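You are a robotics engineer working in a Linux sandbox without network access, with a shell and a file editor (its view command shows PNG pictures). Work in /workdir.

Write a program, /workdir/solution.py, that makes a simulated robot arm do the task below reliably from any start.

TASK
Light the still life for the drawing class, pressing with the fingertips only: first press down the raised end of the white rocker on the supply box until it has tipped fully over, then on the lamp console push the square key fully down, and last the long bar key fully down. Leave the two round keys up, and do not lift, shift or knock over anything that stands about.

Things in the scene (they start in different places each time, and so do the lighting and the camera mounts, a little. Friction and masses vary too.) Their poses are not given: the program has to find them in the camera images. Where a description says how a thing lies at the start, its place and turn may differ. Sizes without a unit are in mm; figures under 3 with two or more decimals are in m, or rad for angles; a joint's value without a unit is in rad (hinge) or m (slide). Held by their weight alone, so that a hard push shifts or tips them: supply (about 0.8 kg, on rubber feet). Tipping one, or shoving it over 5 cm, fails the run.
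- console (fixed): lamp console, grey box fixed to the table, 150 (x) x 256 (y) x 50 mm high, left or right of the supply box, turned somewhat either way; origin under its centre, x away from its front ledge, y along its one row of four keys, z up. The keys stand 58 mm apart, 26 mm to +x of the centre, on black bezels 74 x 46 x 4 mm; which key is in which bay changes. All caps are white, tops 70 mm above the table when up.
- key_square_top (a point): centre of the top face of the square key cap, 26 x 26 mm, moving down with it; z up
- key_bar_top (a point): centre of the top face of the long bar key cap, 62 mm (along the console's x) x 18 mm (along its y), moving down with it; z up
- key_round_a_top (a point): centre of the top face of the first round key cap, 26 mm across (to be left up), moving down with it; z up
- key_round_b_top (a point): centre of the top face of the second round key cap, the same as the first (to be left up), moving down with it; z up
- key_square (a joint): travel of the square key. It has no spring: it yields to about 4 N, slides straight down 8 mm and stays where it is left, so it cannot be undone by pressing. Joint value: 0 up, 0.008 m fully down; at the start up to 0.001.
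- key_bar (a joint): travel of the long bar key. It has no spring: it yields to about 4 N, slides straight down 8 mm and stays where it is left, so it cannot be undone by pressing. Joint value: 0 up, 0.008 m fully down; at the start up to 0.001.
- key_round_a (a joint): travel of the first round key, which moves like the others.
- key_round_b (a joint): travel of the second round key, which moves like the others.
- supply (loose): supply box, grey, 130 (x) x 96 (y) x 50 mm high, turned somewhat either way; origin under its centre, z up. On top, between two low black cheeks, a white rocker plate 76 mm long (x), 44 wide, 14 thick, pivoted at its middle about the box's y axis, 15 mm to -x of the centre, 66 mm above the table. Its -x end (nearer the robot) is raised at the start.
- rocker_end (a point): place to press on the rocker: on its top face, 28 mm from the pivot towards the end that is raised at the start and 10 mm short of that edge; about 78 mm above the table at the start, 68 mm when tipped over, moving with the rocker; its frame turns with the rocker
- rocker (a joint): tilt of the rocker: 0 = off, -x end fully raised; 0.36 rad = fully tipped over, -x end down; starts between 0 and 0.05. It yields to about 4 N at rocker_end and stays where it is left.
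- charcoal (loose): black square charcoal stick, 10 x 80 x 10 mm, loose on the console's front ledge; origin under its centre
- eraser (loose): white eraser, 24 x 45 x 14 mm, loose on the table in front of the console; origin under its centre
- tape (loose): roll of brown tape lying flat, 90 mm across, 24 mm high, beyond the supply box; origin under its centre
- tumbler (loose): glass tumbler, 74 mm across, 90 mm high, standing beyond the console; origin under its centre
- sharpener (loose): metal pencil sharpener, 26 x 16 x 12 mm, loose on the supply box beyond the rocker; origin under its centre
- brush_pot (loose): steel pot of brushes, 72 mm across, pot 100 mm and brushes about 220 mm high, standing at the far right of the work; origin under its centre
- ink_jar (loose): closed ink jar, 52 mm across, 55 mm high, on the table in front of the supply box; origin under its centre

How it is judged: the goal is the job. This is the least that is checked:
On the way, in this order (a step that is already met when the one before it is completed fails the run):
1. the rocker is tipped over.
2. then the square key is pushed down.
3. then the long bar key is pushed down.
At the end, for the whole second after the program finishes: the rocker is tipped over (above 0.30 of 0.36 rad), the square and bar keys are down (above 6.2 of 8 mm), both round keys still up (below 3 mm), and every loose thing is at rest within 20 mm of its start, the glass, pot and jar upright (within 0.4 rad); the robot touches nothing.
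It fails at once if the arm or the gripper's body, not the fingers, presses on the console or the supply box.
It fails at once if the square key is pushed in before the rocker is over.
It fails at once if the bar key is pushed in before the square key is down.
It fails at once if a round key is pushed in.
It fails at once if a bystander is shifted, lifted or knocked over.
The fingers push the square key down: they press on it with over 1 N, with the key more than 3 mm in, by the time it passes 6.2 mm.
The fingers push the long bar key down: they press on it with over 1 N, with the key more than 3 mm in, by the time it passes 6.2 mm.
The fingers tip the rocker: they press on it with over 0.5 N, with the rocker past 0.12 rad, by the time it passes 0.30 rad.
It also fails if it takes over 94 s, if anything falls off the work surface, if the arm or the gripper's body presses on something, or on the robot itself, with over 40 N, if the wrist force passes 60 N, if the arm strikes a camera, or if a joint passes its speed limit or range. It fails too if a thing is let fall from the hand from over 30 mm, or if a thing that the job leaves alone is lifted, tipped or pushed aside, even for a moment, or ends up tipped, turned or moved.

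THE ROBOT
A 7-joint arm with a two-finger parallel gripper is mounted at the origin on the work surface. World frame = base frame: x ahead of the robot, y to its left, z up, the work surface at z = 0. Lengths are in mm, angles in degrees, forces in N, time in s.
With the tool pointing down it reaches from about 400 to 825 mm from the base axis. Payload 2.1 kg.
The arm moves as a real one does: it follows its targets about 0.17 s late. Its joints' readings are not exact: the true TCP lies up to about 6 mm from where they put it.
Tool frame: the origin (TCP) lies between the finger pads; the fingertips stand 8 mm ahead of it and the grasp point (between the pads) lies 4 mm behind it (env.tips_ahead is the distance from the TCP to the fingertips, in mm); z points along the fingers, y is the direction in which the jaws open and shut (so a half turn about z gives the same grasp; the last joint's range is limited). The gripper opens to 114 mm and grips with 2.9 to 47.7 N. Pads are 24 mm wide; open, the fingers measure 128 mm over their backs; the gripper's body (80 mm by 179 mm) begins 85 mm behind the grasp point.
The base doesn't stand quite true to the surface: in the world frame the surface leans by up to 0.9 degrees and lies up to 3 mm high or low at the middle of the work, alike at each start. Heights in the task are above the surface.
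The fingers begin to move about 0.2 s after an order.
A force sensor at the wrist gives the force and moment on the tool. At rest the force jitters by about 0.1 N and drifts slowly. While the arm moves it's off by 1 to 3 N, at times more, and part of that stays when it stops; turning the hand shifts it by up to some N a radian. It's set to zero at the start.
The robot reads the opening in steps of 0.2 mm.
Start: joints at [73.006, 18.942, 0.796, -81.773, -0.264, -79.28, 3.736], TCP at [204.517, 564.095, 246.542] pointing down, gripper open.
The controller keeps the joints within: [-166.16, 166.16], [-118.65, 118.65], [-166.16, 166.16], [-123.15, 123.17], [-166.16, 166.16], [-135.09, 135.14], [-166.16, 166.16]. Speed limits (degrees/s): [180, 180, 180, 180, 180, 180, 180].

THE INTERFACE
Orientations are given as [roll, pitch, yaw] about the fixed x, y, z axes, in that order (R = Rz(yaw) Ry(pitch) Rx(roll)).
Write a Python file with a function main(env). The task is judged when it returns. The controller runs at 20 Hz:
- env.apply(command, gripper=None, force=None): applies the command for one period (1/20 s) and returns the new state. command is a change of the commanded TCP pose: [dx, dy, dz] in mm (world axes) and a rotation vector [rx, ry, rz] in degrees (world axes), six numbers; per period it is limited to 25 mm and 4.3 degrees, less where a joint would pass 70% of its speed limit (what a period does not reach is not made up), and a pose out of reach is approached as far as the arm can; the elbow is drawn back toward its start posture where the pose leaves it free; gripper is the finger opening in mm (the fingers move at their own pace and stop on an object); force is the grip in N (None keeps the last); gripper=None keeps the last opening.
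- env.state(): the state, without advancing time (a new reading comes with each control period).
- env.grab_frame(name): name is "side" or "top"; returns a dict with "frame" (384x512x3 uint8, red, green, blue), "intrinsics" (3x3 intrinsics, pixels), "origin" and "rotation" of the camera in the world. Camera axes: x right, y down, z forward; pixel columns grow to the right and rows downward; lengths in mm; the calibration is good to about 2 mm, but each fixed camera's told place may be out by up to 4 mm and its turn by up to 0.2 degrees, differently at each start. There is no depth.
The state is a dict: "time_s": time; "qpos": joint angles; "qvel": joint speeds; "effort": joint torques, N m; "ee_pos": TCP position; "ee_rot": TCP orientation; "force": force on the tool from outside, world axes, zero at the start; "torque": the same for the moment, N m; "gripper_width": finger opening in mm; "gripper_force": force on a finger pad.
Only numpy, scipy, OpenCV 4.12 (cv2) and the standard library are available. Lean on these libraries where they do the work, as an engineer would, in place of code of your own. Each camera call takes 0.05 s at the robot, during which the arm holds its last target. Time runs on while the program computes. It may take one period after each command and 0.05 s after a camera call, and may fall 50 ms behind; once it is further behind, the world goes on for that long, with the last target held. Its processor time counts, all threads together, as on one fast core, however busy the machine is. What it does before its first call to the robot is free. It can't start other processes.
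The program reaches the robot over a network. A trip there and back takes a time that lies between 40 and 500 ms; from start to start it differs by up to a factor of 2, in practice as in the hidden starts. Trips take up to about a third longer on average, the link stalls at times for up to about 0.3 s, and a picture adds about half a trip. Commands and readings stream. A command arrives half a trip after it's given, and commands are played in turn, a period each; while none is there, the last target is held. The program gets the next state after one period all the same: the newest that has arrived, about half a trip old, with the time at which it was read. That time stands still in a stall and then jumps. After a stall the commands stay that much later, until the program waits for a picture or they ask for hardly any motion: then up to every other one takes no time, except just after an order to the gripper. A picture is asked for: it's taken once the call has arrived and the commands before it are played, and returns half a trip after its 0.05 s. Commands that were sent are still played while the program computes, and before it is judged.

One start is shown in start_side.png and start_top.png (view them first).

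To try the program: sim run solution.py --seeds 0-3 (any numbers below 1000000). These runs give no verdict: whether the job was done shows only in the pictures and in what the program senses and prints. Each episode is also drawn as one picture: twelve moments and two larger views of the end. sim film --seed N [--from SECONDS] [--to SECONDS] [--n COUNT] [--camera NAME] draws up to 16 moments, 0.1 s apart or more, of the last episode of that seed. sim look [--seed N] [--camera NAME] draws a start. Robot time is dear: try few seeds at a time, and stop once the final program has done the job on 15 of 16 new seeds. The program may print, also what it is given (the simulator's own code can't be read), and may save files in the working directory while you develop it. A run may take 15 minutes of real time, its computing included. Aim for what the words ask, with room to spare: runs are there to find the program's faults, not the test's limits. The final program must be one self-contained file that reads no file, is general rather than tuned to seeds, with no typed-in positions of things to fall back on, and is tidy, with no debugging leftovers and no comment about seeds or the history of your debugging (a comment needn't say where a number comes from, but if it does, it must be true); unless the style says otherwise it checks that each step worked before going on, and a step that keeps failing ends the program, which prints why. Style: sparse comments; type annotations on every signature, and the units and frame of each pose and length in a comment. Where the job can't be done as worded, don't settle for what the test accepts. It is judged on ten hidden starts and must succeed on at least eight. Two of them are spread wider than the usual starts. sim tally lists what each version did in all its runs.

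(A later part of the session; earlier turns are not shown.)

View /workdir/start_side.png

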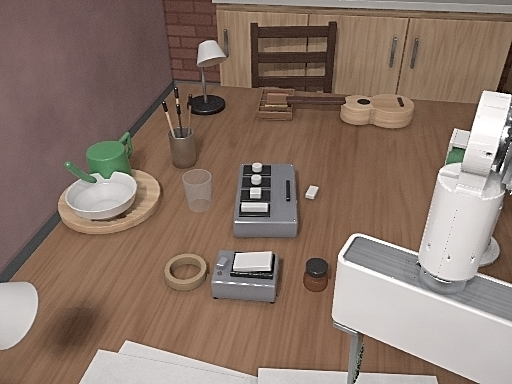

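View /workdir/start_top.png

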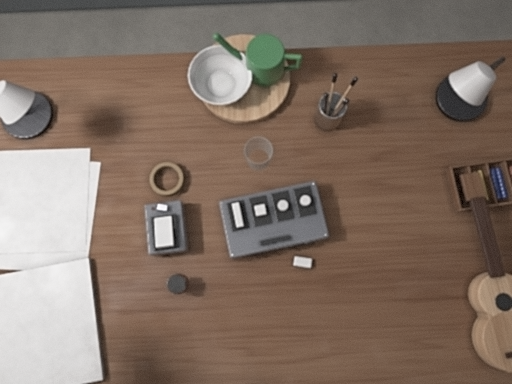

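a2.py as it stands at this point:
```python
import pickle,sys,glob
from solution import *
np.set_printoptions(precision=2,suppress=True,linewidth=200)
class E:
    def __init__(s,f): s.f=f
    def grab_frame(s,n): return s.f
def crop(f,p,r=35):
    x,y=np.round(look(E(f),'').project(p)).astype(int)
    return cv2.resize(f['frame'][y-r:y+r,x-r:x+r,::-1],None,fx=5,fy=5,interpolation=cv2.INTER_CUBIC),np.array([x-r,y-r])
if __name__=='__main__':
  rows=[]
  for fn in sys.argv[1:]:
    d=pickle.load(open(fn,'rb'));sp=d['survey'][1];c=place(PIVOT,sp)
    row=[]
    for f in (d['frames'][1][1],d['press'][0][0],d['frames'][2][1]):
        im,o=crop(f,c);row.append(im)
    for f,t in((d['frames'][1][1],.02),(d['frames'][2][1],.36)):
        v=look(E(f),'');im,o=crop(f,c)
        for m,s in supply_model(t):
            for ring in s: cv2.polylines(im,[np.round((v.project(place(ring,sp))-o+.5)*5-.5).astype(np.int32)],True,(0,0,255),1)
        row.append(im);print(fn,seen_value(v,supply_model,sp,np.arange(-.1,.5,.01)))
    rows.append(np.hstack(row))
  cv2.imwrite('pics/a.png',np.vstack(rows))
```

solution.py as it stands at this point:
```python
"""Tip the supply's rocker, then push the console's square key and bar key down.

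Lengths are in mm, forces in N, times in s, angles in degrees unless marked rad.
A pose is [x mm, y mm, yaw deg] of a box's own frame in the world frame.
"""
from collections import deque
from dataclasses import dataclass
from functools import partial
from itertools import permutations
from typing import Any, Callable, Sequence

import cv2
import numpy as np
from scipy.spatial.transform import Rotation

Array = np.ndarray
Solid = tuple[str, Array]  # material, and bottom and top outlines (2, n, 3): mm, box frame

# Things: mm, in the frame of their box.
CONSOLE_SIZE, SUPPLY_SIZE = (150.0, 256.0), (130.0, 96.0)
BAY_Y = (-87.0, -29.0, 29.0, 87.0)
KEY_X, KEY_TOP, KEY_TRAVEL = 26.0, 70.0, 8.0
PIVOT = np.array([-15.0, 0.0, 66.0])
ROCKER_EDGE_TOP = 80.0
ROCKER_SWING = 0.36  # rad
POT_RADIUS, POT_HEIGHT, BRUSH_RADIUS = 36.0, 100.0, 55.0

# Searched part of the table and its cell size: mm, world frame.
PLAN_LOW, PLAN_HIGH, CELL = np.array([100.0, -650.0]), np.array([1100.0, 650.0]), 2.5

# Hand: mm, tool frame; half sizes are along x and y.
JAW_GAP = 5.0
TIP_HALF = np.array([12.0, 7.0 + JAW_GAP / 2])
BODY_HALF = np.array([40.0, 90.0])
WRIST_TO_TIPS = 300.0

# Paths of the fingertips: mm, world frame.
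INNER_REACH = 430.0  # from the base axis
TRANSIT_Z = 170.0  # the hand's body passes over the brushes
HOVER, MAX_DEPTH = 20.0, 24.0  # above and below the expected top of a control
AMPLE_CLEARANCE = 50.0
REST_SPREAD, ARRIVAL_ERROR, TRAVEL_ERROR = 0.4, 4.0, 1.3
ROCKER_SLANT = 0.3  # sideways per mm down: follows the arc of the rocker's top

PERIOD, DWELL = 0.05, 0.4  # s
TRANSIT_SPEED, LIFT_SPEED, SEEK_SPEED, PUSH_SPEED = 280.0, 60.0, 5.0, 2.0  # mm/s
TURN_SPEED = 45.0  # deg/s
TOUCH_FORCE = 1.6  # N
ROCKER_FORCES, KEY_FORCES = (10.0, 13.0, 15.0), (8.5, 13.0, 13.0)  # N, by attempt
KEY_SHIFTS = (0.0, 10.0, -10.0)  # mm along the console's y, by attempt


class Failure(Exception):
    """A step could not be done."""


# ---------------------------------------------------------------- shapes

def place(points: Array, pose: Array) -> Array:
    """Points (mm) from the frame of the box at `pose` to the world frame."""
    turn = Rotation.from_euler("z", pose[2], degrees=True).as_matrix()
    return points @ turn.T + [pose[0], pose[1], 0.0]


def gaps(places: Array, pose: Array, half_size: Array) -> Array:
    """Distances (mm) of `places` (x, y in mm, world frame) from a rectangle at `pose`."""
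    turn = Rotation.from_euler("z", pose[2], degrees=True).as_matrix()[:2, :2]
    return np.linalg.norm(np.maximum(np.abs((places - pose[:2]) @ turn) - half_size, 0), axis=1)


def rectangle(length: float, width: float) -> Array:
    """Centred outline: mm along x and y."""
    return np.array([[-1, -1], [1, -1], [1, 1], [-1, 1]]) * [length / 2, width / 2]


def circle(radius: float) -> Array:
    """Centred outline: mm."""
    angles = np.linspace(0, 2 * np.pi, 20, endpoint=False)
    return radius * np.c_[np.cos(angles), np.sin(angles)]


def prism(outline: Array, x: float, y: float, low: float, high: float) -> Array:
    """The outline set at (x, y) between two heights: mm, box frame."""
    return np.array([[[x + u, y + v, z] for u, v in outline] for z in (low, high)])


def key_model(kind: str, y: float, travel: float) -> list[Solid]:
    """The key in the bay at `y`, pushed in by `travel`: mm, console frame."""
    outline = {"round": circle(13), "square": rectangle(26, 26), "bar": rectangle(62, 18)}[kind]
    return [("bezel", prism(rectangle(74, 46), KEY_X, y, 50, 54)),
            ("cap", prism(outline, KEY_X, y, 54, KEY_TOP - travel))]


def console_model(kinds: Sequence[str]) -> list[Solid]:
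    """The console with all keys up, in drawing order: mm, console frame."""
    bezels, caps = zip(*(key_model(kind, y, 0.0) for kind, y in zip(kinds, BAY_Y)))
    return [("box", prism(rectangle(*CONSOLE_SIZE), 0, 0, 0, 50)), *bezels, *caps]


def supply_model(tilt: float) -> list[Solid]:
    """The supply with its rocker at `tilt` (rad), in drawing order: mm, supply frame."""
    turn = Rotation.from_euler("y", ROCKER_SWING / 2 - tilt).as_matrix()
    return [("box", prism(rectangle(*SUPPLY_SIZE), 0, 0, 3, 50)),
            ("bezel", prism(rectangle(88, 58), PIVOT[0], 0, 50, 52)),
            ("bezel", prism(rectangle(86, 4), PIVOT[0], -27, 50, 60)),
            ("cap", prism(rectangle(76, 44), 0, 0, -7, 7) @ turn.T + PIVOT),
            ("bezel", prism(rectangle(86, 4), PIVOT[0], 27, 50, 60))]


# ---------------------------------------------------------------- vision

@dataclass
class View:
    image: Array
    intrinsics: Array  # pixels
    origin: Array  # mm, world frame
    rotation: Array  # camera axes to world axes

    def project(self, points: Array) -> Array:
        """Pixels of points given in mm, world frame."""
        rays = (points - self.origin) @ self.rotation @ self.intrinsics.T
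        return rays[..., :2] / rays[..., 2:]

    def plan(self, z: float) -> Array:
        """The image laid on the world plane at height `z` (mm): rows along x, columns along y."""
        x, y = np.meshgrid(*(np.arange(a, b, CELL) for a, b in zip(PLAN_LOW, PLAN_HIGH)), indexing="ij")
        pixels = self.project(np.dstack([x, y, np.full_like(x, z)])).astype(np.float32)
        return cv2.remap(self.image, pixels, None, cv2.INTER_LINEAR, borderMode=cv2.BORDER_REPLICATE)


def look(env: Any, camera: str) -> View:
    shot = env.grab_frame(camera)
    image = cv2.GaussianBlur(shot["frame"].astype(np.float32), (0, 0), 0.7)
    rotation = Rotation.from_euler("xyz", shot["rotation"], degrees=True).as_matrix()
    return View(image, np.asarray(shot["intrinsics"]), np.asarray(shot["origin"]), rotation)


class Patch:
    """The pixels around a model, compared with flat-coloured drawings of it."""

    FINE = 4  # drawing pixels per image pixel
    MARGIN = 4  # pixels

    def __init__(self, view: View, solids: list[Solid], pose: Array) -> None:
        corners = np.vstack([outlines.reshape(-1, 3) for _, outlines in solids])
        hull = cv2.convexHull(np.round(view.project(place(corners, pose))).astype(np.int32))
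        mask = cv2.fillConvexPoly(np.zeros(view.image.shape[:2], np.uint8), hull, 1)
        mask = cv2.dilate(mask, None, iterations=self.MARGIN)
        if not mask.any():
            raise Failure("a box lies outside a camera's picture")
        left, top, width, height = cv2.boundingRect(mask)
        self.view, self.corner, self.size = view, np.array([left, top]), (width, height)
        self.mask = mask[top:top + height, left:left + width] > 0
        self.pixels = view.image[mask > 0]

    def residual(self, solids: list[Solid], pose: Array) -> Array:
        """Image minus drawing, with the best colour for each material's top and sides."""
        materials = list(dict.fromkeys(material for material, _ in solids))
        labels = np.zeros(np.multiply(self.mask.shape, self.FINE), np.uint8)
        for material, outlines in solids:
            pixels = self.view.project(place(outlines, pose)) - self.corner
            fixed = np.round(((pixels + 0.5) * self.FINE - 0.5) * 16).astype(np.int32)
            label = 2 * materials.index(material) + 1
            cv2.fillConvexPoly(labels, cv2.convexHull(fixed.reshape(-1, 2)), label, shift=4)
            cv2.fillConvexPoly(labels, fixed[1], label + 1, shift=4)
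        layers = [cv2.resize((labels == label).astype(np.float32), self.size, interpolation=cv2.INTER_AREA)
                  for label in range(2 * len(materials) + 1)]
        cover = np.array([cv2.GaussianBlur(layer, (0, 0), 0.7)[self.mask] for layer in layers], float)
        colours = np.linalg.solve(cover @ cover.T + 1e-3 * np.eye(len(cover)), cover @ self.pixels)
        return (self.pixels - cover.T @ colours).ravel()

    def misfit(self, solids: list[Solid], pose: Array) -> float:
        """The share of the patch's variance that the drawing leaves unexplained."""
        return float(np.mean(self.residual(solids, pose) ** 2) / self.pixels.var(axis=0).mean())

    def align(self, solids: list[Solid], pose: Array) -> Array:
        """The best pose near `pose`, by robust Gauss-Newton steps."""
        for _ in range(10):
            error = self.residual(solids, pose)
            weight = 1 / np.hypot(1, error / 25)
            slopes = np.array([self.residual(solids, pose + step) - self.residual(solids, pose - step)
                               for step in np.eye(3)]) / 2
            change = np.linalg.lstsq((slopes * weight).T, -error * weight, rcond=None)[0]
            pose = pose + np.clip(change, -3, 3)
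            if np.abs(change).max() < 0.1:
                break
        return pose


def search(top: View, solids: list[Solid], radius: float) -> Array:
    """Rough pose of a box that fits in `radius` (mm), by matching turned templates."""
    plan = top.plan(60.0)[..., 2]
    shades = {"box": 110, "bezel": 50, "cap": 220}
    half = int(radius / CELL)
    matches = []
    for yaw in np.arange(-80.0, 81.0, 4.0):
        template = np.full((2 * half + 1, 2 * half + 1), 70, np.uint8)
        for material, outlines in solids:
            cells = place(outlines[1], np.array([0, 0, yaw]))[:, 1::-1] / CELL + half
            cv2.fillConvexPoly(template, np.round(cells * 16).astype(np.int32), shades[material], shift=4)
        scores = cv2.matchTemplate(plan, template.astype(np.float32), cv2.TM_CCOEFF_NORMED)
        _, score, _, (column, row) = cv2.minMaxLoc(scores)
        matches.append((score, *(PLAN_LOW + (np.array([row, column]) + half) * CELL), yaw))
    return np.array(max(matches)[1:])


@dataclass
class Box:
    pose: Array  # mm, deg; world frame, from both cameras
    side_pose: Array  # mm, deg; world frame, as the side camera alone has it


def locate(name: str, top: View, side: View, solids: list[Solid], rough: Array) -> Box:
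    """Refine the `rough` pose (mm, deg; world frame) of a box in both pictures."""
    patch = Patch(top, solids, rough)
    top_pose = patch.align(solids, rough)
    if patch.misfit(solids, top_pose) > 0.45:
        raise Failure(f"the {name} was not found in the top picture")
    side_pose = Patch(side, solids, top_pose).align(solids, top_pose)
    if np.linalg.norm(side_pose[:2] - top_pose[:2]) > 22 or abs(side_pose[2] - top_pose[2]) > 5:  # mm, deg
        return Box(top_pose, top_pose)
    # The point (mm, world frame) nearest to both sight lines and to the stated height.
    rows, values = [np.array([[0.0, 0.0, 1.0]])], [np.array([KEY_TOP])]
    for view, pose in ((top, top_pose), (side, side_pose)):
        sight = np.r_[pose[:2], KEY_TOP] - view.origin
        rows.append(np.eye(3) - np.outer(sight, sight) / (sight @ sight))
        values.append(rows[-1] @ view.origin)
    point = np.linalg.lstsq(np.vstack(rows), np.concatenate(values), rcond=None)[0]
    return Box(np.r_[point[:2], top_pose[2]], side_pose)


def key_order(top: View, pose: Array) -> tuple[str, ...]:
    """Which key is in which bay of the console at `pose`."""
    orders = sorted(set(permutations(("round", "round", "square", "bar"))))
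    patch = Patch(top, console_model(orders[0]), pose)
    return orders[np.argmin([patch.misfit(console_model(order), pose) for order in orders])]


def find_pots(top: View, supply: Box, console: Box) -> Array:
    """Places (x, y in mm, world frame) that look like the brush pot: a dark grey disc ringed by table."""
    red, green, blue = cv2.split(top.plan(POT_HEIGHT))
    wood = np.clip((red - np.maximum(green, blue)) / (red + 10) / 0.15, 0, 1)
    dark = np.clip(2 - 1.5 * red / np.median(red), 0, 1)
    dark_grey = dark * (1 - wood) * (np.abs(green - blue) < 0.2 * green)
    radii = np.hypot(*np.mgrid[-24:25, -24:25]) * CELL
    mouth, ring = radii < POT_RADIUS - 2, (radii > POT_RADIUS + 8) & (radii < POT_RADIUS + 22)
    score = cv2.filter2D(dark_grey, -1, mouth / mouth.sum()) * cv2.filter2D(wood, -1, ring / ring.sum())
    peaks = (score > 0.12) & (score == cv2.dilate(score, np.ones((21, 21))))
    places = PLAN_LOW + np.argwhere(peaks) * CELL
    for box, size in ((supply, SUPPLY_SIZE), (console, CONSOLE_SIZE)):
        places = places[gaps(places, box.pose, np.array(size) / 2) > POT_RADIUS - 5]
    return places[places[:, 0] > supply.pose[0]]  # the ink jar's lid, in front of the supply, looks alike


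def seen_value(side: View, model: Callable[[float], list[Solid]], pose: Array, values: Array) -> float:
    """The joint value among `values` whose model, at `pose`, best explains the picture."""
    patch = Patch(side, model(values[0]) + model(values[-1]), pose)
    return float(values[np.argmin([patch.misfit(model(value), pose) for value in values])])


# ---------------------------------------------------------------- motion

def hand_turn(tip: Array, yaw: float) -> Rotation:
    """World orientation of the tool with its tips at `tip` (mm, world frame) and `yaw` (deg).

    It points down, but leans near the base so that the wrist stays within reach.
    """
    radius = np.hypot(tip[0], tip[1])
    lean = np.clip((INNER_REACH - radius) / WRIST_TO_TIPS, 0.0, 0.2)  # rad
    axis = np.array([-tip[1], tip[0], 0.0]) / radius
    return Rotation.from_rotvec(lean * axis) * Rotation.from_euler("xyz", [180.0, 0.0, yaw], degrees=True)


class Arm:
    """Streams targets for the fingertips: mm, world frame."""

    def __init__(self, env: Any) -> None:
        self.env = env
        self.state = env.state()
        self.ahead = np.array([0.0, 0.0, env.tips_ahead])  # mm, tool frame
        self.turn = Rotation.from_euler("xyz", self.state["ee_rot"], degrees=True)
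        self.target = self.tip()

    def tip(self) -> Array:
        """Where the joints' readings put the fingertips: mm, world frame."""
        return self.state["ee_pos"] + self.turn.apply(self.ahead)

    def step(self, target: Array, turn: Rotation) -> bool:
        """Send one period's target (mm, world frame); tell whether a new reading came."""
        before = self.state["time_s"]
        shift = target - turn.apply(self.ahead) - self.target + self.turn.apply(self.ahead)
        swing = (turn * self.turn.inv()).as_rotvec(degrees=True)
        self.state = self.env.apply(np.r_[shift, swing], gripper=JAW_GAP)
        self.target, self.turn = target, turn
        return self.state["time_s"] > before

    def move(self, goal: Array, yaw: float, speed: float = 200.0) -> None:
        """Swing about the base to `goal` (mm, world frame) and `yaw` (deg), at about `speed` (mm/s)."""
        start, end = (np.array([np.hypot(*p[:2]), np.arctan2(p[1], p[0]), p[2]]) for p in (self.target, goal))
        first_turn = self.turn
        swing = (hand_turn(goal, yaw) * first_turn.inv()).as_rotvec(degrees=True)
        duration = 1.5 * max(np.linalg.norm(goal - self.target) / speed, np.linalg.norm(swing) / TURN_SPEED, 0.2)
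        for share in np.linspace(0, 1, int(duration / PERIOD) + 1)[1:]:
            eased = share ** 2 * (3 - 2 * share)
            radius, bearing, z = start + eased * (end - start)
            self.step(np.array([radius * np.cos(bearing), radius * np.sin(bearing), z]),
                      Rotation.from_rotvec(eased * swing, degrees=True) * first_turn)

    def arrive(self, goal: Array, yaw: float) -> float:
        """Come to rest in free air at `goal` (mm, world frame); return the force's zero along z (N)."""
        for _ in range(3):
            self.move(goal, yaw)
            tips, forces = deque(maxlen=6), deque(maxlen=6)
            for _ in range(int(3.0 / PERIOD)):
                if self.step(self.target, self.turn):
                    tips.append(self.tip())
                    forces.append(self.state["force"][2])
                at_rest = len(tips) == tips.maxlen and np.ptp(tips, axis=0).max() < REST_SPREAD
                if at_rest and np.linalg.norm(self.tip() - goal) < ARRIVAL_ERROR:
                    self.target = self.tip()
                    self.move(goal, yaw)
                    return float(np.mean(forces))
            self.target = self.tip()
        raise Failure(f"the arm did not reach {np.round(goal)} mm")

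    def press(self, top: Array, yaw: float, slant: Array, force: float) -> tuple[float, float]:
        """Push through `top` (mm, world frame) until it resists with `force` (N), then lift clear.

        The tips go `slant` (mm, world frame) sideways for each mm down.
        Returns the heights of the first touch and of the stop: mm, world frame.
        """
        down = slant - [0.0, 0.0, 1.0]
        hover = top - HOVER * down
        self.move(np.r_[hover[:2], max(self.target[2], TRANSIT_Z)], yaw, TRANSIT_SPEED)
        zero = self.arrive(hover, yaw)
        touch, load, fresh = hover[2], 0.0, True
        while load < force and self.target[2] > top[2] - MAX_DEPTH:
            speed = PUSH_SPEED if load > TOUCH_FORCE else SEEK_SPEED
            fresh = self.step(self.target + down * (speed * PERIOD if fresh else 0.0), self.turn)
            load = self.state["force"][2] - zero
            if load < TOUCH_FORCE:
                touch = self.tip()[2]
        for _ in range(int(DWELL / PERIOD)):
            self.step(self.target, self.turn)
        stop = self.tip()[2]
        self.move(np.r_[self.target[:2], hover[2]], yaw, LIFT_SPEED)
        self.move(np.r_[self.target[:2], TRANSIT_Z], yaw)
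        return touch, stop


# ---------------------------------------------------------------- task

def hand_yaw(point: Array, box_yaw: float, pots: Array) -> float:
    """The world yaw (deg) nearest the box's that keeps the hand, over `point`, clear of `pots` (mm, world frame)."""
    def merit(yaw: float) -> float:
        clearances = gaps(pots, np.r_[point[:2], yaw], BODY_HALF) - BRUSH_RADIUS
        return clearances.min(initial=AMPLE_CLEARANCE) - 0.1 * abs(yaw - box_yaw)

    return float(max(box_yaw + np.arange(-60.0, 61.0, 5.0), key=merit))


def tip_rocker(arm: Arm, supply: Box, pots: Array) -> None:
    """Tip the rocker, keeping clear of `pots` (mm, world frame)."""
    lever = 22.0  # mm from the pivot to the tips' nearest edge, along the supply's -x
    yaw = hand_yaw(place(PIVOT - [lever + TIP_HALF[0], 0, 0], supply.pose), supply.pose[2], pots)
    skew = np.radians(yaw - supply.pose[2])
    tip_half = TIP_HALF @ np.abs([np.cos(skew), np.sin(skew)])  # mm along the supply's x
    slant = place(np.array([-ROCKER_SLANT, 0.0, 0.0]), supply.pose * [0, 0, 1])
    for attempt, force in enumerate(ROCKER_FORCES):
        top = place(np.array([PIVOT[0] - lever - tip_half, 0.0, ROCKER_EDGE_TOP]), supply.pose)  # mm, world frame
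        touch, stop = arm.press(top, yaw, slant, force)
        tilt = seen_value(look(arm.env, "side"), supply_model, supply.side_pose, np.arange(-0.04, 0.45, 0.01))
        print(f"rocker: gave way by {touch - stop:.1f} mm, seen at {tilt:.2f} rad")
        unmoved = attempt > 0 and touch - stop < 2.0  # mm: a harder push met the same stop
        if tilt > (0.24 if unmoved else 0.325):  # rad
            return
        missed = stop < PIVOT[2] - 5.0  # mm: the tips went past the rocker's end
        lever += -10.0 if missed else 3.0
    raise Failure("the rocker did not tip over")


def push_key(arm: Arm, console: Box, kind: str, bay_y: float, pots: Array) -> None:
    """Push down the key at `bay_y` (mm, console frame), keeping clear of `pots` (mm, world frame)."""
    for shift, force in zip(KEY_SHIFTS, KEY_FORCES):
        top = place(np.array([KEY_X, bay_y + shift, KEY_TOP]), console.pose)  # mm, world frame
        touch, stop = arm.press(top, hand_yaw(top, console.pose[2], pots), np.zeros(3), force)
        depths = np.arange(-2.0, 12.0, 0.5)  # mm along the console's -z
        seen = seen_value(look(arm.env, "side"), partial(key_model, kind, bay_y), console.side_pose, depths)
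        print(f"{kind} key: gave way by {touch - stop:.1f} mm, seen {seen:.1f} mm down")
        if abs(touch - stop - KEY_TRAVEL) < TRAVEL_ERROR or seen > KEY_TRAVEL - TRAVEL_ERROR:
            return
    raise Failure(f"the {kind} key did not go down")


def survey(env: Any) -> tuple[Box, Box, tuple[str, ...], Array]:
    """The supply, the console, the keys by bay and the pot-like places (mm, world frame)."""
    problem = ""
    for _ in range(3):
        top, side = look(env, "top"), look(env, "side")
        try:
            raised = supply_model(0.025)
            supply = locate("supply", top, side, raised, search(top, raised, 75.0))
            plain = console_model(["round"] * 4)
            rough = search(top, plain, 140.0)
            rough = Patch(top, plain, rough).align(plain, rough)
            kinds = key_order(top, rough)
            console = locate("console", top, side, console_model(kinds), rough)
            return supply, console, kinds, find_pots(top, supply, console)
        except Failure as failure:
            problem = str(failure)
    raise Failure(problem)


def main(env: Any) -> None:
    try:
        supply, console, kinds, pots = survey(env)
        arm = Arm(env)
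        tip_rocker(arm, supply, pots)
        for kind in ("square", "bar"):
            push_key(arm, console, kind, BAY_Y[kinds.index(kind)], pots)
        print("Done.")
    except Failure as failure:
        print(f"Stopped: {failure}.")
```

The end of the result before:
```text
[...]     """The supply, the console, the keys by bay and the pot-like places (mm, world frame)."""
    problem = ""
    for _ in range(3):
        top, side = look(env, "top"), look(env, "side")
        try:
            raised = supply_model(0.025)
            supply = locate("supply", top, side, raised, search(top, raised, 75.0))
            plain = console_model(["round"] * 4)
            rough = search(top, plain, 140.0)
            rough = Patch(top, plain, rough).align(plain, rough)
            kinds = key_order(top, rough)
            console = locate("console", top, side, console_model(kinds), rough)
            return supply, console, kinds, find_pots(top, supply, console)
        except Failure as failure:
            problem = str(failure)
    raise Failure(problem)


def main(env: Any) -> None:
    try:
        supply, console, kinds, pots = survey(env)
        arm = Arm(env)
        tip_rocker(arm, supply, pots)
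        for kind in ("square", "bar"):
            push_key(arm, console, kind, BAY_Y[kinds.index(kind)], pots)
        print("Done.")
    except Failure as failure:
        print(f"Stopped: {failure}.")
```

```bash
cd /workdir; sim film --seed 24 --from 14 --to 34 --n 6 --camera side; python3 -c "
import cv2;im=cv2.imread('pics/film_13_24.png');print(im.shape);cv2.imwrite('pics/a.png',cv2.resize(im[780:1080,680:1080],None,fx=4,fy=4,interpolation=cv2.INTER_CUBIC))"
```

View /workdir/pics/a.png

```text
picture: /workdir/pics/part_0_24.png
(1125, 1200, 3)
```

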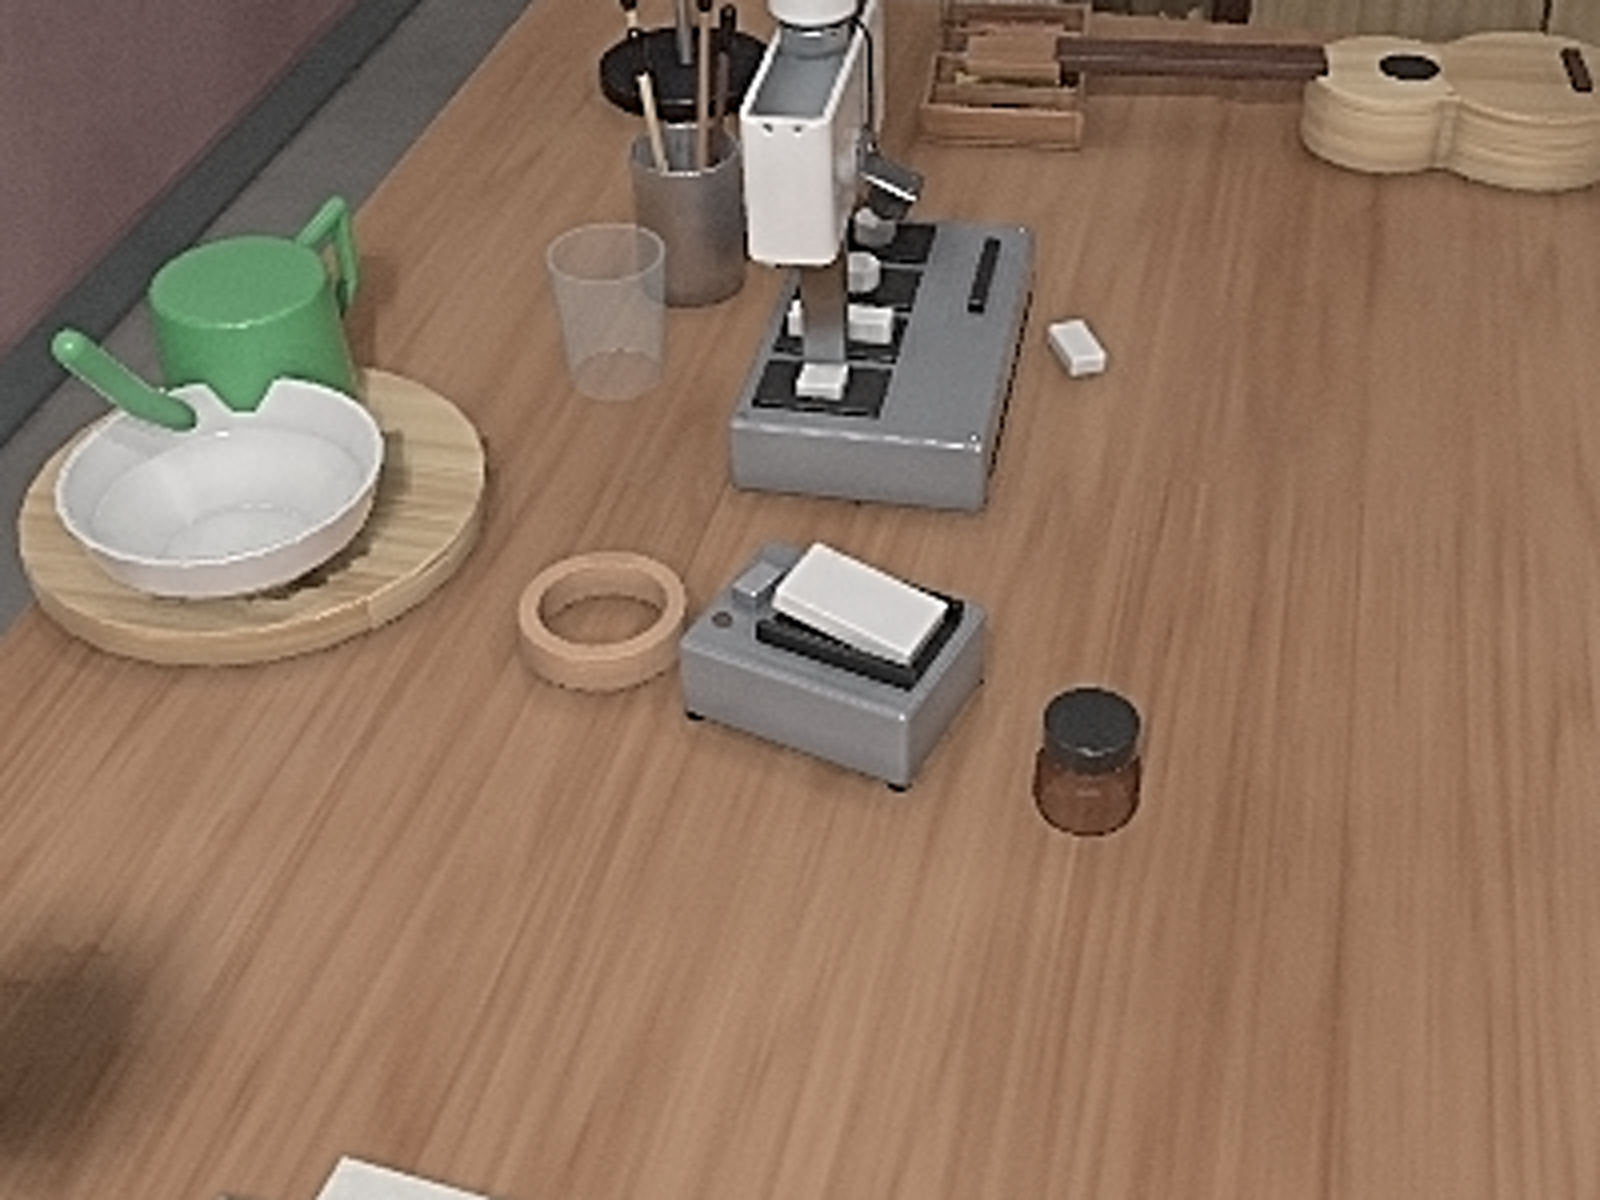

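```bash
cd /workdir; cat solution.py wrap_tail.py > dev.py; sim run dev.py --seeds 24; cat > a7.py <<'E'
from a2 import *
D=[pickle.load(open(f,'rb')) for f in sorted(glob.glob('data/r_*.pkl'))+sorted(glob.glob('data/old/r_*.pkl'))]
rows=[]
for d in D:
    v0=look(E(d['frames'][1][1]),'');f=d['frames'][2][1];v=look(E(f),'');m=supply_model(.025);p=Patch(v0,m,d['survey'][1]).align(m,d['survey'][1])
    P=Patch(v,supply_model(0)+supply_model(.44),p)
    print(np.array([P.misfit(supply_model(t),p) for t in np.arange(.2,.47,.02)])*100)
    im,o=crop(f,place(PIVOT,p),24);im=cv2.resize(im,None,fx=2,fy=2,interpolation=cv2.INTER_CUBIC)
    for m,s in supply_model(.36)[3:]:
        cv2.polylines(im,[np.round((v.project(place(s[1],p))-o+.5)*10-.5).astype(np.int32)],True,(0,0,255),1)
    rows.append(im)
cv2.imwrite('pics/a.png',np.vstack([np.hstack(rows[:4]),np.hstack(rows[4:8])]))
E
OMP_NUM_THREADS=1 python3 a7.py
```

View /workdir/pics/a.png

```text
seed 24: ran (63.18 s, 0.45 s of it while the program computed)
  peaks (forces smoothed over 0.04 s; joint_speed as a share of its limit): {'wrist_N': 17.4, 'joint_speed': 0.27}
  printed:
    rocker: gave way by 11.5 mm, seen at 0.27 rad
    rocker: gave way by 1.1 mm, seen at 0.27 rad
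    square key: gave way by 8.1 mm, seen 9.0 mm down
    bar key: gave way by 7.5 mm, seen 8.0 mm down
    Done.
    r_291660 [[520.8, 85.4, -14.9], [522.7, 81.6, -16.3], [551.9, -206.5, 2.0], [556.3, -218.5, 2.1]] ('round', 'round', 'bar', 'square')
seed 24 drawn, picture: /workdir/pics/film_14_24.png
1 run
[36.01 35.45 35.01 34.73 34.47 34.13 34.02 34.03 33.86 34.12 34.4  34.62 35.14 35.38]
[27.8  27.16 26.77 26.27 25.69 25.57 25.51 25.38 25.05 25.16 25.44 25.58 25.94 26.68]
[26.67 25.81 25.04 24.39 23.77 23.61 23.27 22.89 22.65 22.6  22.75 22.72 22.79 23.41]
[24.68 23.52 22.65 21.79 21.59 21.81 21.85 22.49 23.74 24.52 25.85 27.65 28.72 30.36]
[27.05 26.09 25.24 24.25 23.38 22.55 21.8  21.16 20.65 20.26 19.91 19.84 20.12 20.47]
[26.86 26.2  25.54 24.96 24.54 24.02 23.62 23.33 23.1  22.99 23.05 23.23 23.61 24.09]
[26.46 25.58 24.84 24.12 23.56 23.13 23.03 22.83 22.8  22.48 22.83 22.97 23.12 23.35]
[20.03 18.99 18.15 17.12 16.38 16.47 16.06 15.72 15.51 15.76 16.17 16.55 16.96 17.95]
```

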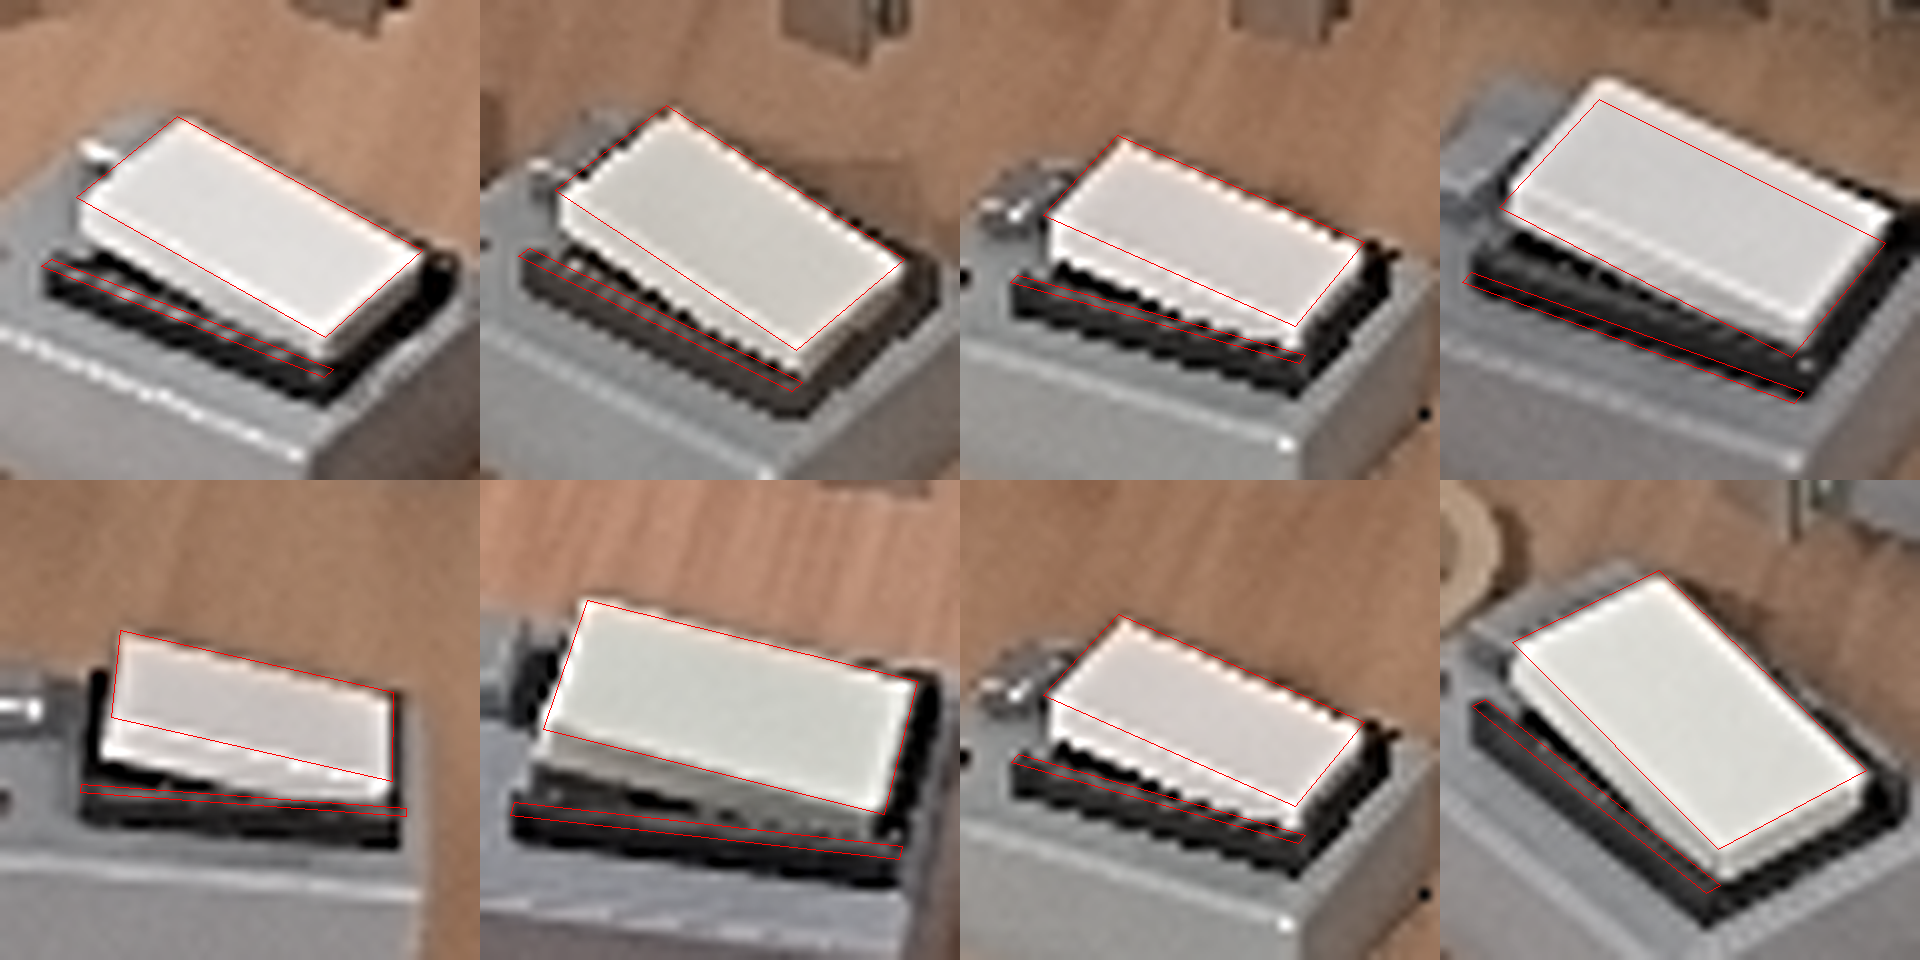

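```bash
cd /workdir; cat > a8.py <<'E'
from a2 import *
D=[pickle.load(open(f,'rb')) for f in sorted(glob.glob('data/r_*.pkl'))+sorted(glob.glob('data/old/r_*.pkl'))]
for d in D:
    top=look(E(d['frames'][0][1]),'');side=look(E(d['frames'][1][1]),'');v=look(E(d['frames'][2][1]),'');k=d['survey'][4]
    for m,p in((supply_model(.025),d['survey'][0]),(console_model(k),d['survey'][2])):
        p=Patch(top,m,p).align(m,p);P=Patch(side,m,p)
        u=np.r_[p[:2]-side.origin[:2],0];u/=np.linalg.norm(u)
        R=[P.align(m,p+u*o) for o in(-12,-6,0,6,12)];e=[P.misfit(m,q) for q in R];q=R[np.argmin(e)]
        print(np.array([(r-p)@u for r in R]),np.array(e)*100,q-p,end=' ')
        if len(m)==5: print('tilt',round(seen_value(side,supply_model,q,np.arange(-.1,.5,.01)),2),round(seen_value(v,supply_model,q,np.arange(-.1,.5,.01)),2))
        else: print('keys',[seen_value(w,partial(key_model,n,BAY_Y[k.index(n)]),q,np.arange(-2,12,.5)) for w in(side,look(E(d['frames'][-1][1]),'')) for n in('square','bar')])
E
OMP_NUM_THREADS=1 python3 a8.py
```

```text
[-8.64 -0.27  0.3   0.28  0.55] [41.66 32.62 32.68 32.59 32.76] [1.34 0.06 0.27] tilt -0.03 0.36
[-1.43  0.51  0.69  0.74  0.81] [38.12 37.02 37.23 37.27 37.37] [ 1.05 -0.16 -0.84] keys [0.5, 1.0, 8.0, 9.0]
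[-5.74 -4.28  7.69  8.15  8.16] [34.9  34.46 23.16 23.13 23.12] [ 9.09 -6.43 -0.33] tilt -0.02 0.35
[-1.34  7.49  9.64  9.75  9.81] [59.77 31.01 28.3  28.38 28.4 ] [ 9.1  -6.78 -0.6 ] keys [1.0, 1.0, 9.0, 9.5]
[-7.96 -0.58 -0.51 -0.51 -0.61] [30.5  21.01 21.01 21.02 21.  ] [2.78 1.34 0.  ] tilt -0.01 0.38
[-4.19 -0.18  0.37  0.55  1.28] [34.57 30.11 29.99 30.15 30.36] [ 1.33 -0.02 -0.19] keys [2.5, 1.5, 10.0, 9.0]
[ 2.85  4.33  5.43  6.86 16.68] [30.2  28.07 27.66 26.9  13.26] [  6.06 -15.66   0.81] tilt -0.0 0.43
[ 4.32  8.34 14.42 15.09 14.99] [48.94 35.26 20.04 19.69 19.76] [  6.14 -14.11   0.11] keys [2.5, 2.0, 9.0, 8.5]
[-15.25  -0.3   -0.17  -0.13   0.2 ] [34.84 18.09 18.07 18.08 17.94] [ 0.72 -0.13 -0.37] tilt 0.04 0.41
[-1.95  1.78  1.95  2.24  2.48] [34.76 29.66 29.71 29.63 29.64] [ 2.66 -1.78 -0.48] keys [1.0, 1.0, 9.0, 8.5]
[1.17 4.52 7.74 8.81 8.9 ] [32.7  26.01 18.04 16.59 16.64] [ 1.23 -8.79  0.66] tilt 0.01 0.38
[3.53 3.51 3.54 3.64 3.64] [33.73 33.75 33.73 33.75 33.66] [ 2.17 -3.3  -0.09] keys [1.0, 1.0, 8.0, 8.5]
[-11.55  -0.51  -0.53  -0.53  -0.56] [34.49 21.03 21.05 21.01 21.02] [ 2.82  1.27 -0.13] tilt -0.01 0.36
[-4.19 -0.18  0.37  0.55  1.28] [34.57 30.11 29.99 30.15 30.36] [ 1.33 -0.02 -0.19] keys [2.5, 1.5, 3.0, 1.5]
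[-10.11  -0.57   6.73   6.68   6.53] [32.66 30.98 17.98 17.83 17.65] [-0.54 -6.84 -0.25] tilt 0.01 0.36
[-0.29  0.34  0.23  1.38  1.39] [25.89 25.8  25.9  25.85 25.87] [-0.86 -0.4  -0.3 ] keys [2.0, 2.5, 9.5, 8.5]
```

```bash
cd /workdir; python3 - <<'E'
s=open('solution.py').read()
s=s.replace('''    side_pose = Patch(side, solids, top_pose).align(solids, top_pose)
    if np.linalg.norm(side_pose[:2] - top_pose[:2]) > 22 or''','''    # Height and calibration errors shift the box along the side camera's line of sight.
    away = np.r_[top_pose[:2] - side.origin[:2], 0.0]  # mm, world frame
    starts = top_pose + np.outer(np.linspace(-18.0, 18.0, 5), away / np.linalg.norm(away))
    patch = Patch(side, solids, top_pose)
    fits = [patch.align(solids, start) for start in starts]
    side_pose = fits[np.argmin([patch.misfit(solids, fit) for fit in fits])]
    if np.linalg.norm(side_pose[:2] - top_pose[:2]) > 28 or''')
s=s.replace('''seen > KEY_TRAVEL - TRAVEL_ERROR:
            return''','''seen > KEY_TRAVEL - TRAVEL_ERROR:
            console.pose = np.r_[place(np.array([0.0, shift, 0.0]), console.pose)[:2], console.pose[2]]
            return''')
s=s.replace('''    """Push down the key at `bay_y` (mm, console frame), keeping clear of `pots` (mm, world frame)."""''','''    """Push down the key at `bay_y` (mm, console frame), keeping clear of `pots` (mm, world frame).

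    A shift that was needed to find the key is kept in the console's pose.
    """''')
s=s.replace('(0.24 if unmoved','(0.26 if unmoved').replace('missed else 3.0','missed else 5.0')
s=s.replace('''        """The best pose near `pose`, by robust''','''        """The best pose (mm, deg; world frame) near `pose`, by robust''').replace('"""Rough pose of a box that fits in `radius` (mm), by','"""Rough pose (mm, deg; world frame) of a box that fits in `radius` (mm), by')
s=s.replace('''    """The pixels around a model, compared with flat-coloured drawings of it."""''','''    """The pixels around a model, compared with flat-coloured drawings of it. Poses: mm, deg; world frame."""''')
s=s.replace('of the console at `pose`."""','of the console at `pose` (mm, deg; world frame)."""').replace('whose model, at `pose`, best explains','whose model, at `pose` (mm, deg; world frame), best explains')
s=s.replace('"""Centred outline: mm along x and y."""','"""Centred outline: mm along the box frame\'s x and y."""').replace('"""Centred outline: mm."""','"""Centred outline: mm, box frame."""')
open('solution.py','w').write(s)
f=open('fault.py').read();open('fault.py','w').write(s+f[f.index('\n_sv = '):])
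E
sim run fault.py --seeds 24
```

```text
seed 24: stopped at 94.01 s: out of time (94.01 s, 0.82 s of it while the program computed)
  peaks (forces smoothed over 0.04 s; joint_speed as a share of its limit): {'wrist_N': 17.4, 'joint_speed': 0.28}
  printed:
    rocker: gave way by 7.8 mm, seen at 0.40 rad
    square key: gave way by 0.4 mm, seen 2.0 mm down
    square key: gave way by 0.3 mm, seen 2.0 mm down
    square key: gave way by 8.4 mm, seen 9.0 mm down
    bar key: gave way by 0.3 mm, seen 2.5 mm down
    bar key: gave way by 0.3 mm, seen 2.5 mm down
seed 24 drawn, picture: /workdir/pics/film_15_24.png
1 run
```

```bash
cd /workdir; cat > a9.py <<'E'
from a2 import *
rows=[]
for fn in sorted(glob.glob('data/r_*.pkl'))+sorted(glob.glob('data/old/r_*.pkl')):
    d=pickle.load(open(fn,'rb'));k=d['survey'][4]
    if len(d['press'])<3 or 'old/r_279' in fn: continue
    top=look(E(d['frames'][0][1]),'');side=look(E(d['frames'][1][1]),'')
    m=console_model(k);B=locate('c',top,side,m,d['survey'][2]);cp=B.side_pose;tp=Patch(top,m,d['survey'][2]).align(m,d['survey'][2])
    for j,n in((-2,'square'),(-1,'bar')):
        f,s,yaw=d['press'][j];v=look(E(f),'');by=BAY_Y[k.index(n)]
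        def mod(x,y): 
            return [("box",prism(rectangle(150,256),0,0,0,50))]+[("bezel",prism(rectangle(74,46),26,b,50,54)) for b in BAY_Y]+key_model(n,by,8)[1:]+[("f",prism(rectangle(24,19),26+x,by+y,62,120))]
        P=Patch(v,key_model(n,by,8),cp)
        G=[(x,y) for x in range(-12,13) for y in range(-14,15)];x,y=G[np.argmin([P.misfit(mod(*g),cp) for g in G])]
        aim=s['ee_pos']
        off=[place(np.r_[aim[:2]-place(np.array([26,by,0.]),p)[:2],0],np.array([0,0,-p[2]]))[:2] for p in (tp,B.pose)]
        print(fn,n,(x,y),'err if top only',np.array([x,y])-off[0],'if fused',np.array([x,y])-off[1],'z',round(aim[2]-8-62,1))
        im,o=crop(f,place(np.array([26,by,66.]),cp),22);im=cv2.resize(im,None,fx=1.6,fy=1.6,interpolation=cv2.INTER_CUBIC)
        cv2.polylines(im,[np.round((v.project(place(mod(x,y)[-1][1][0],cp))-o+.5)*8-.5).astype(np.int32)],True,(0,0,255),1)
        rows.append(im)
rows+=[rows[0]*0]*(15-len(rows))
cv2.imwrite('pics/a.png',np.vstack([np.hstack(rows[i:i+5]) for i in(0,5,10)]))
E
OMP_NUM_THREADS=1 python3 a9.py
```

View /workdir/pics/a.png

```text
data/r_276303.pkl square (0, 2) err if top only [-0.61  1.54] if fused [-0.2   1.88] z 7.2
data/r_276303.pkl bar (3, 1) err if top only [2.81 0.87] if fused [3.21 1.21] z 4.4
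data/r_276583.pkl square (-4, 2) err if top only [-7.99  1.51] if fused [-4.05  1.97] z 6.1
data/r_276583.pkl bar (-1, 2) err if top only [-4.89  1.53] if fused [-0.95  2.  ] z 7.8
data/r_279312.pkl square (8, 5) err if top only [6.41 4.35] if fused [7.04 4.54] z 4.3
data/r_279312.pkl bar (5, 6) err if top only [4.32 5.82] if fused [4.95 6.01] z 5.9
data/r_291660.pkl square (2, 6) err if top only [0.04 7.52] if fused [1.61 5.91] z 2.7
data/r_291660.pkl bar (1, 12) err if top only [-0.84 13.55] if fused [ 0.72 11.94] z 2.1
data/r_306711.pkl square (1, 1) err if top only [-0.18  0.88] if fused [1.06 0.88] z 4.1
data/r_306711.pkl bar (1, 2) err if top only [-0.15  1.95] if fused [1.08 1.96] z 4.8
data/old/r_269668.pkl square (1, -14) err if top only [  0.24 -13.32] if fused [  0.83 -13.95] z 1.3
data/old/r_269668.pkl bar (3, 5) err if top only [2.31 5.63] if fused [2.9 5. ] z 1.1
data/old/r_292561.pkl square (1, 1) err if top only [1.25 1.1 ] if fused [0.85 0.76] z -1.6
data/old/r_292561.pkl bar (3, 0) err if top only [3.19 0.12] if fused [ 2.79 -0.22] z -0.2
```

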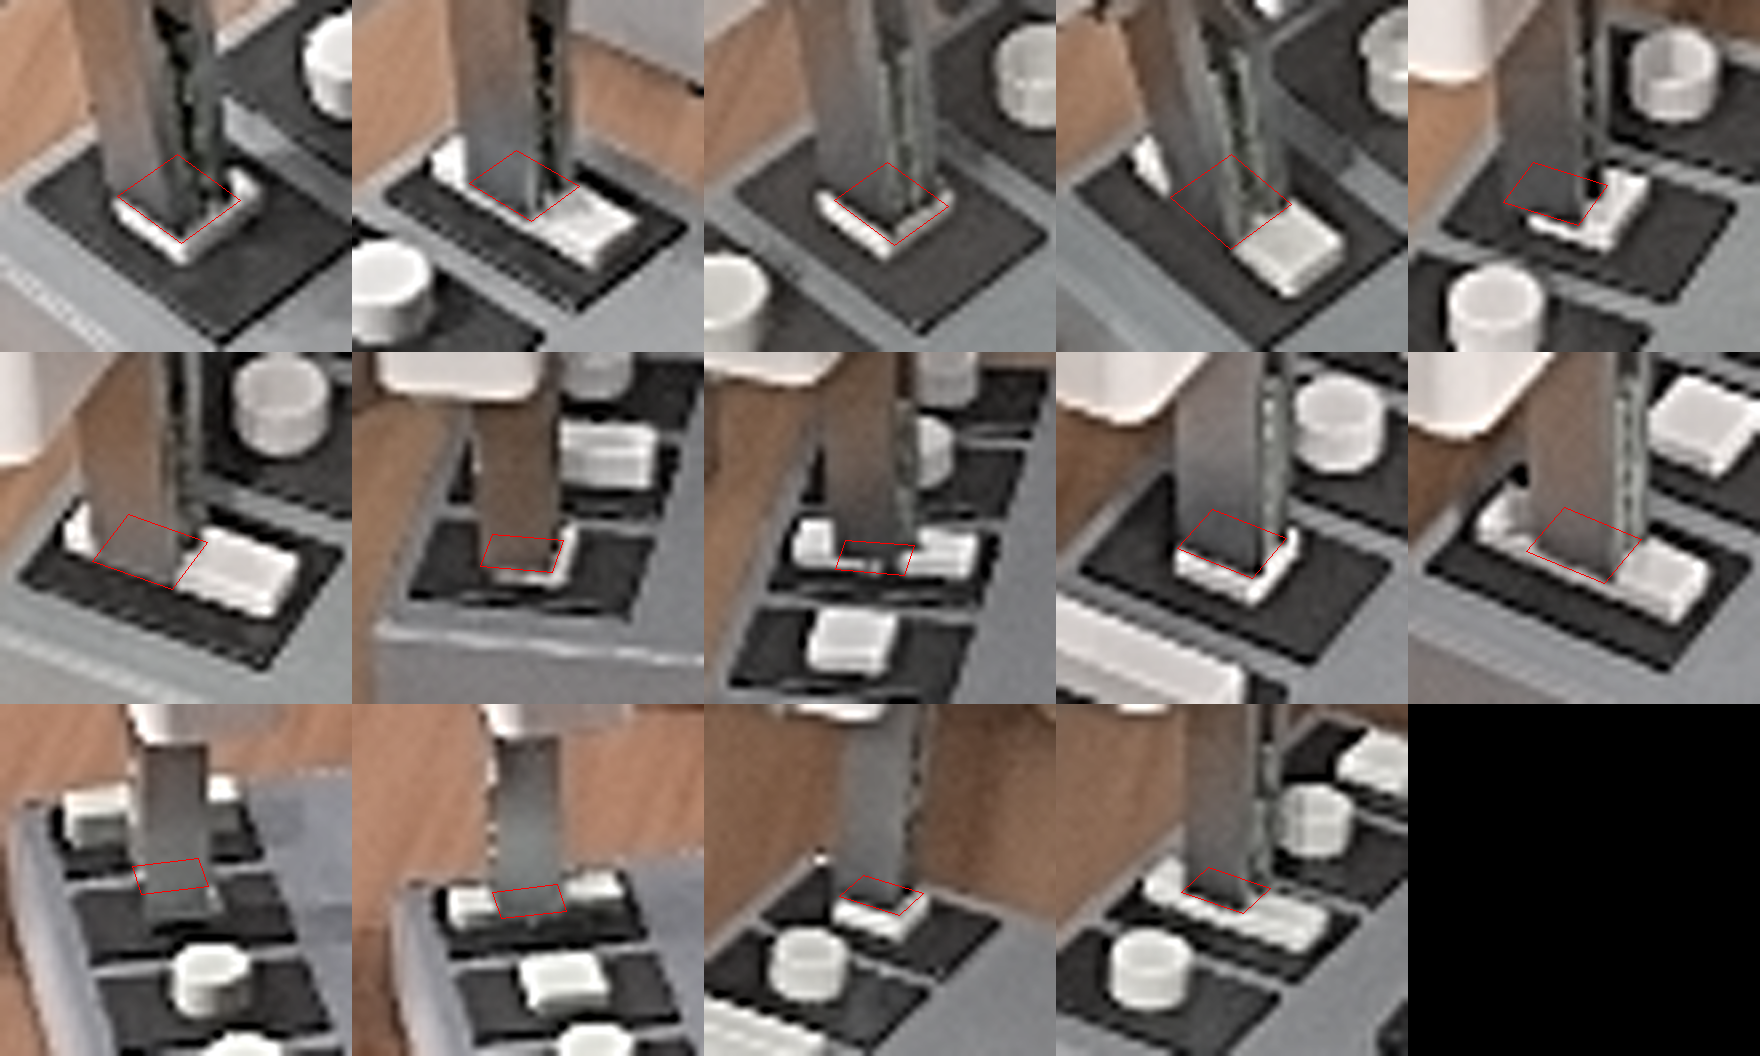

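```bash
cd /workdir; python3 - <<'E'
s=open('solution.py').read()
s=s.replace('JAW_GAP = 5.0','JAW_GAP = 8.0').replace('(0.0, 10.0, -10.0)','(0.0, -8.0, 8.0)')
s=s.replace('PERIOD, DWELL = 0.05, 0.4  # s','PERIOD, DWELL, LAST_START = 0.05, 0.4, 80.0  # s')
s=s.replace('''        down = slant -''','''        if self.state["time_s"] > LAST_START:
            raise Failure("no time is left for another press")
        down = slant -''')
open('solution.py','w').write(s)
E
sim run solution.py --seeds 100-103
```

```text
seed 100: ran (46.55 s, 1.07 s of it while the program computed)
  peaks (forces smoothed over 0.04 s; joint_speed as a share of its limit): {'wrist_N': 13.51, 'joint_speed': 0.36}
  printed:
    rocker: gave way by 10.9 mm, seen at 0.41 rad
    square key: gave way by 7.6 mm, seen 9.5 mm down
    bar key: gave way by 8.2 mm, seen 9.0 mm down
    Done.
seed 101: ran (45.32 s, 0.88 s of it while the program computed)
  peaks (forces smoothed over 0.04 s; joint_speed as a share of its limit): {'wrist_N': 13.59, 'joint_speed': 0.24}
  printed:
    rocker: gave way by 11.4 mm, seen at 0.43 rad
    square key: gave way by 7.6 mm, seen 8.5 mm down
    bar key: gave way by 7.3 mm, seen 9.0 mm down
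    Done.
seed 102: ran (47.83 s, 0.91 s of it while the program computed)
  peaks (forces smoothed over 0.04 s; joint_speed as a share of its limit): {'wrist_N': 12.8, 'joint_speed': 0.28}
  printed:
    rocker: gave way by 9.9 mm, seen at 0.42 rad
    square key: gave way by 7.5 mm, seen 10.0 mm down
    bar key: gave way by 8.0 mm, seen 9.5 mm down
    Done.
seed 103: ran (50.3 s, 0.95 s of it while the program computed)
  peaks (forces smoothed over 0.04 s; joint_speed as a share of its limit): {'wrist_N': 13.81, 'joint_speed': 0.22}
  printed:
    rocker: gave way by 12.3 mm, seen at 0.39 rad
    square key: gave way by 7.5 mm, seen 10.5 mm down
    bar key: gave way by 8.2 mm, seen 9.0 mm down
    Done.
seed 100 drawn, picture: /workdir/pics/film_19_100.png
seed 101 drawn, picture: /workdir/pics/film_19_101.png
seed 102 drawn, picture: /workdir/pics/film_19_102.png
seed 103 drawn, picture: /workdir/pics/film_19_103.png
4 run
```

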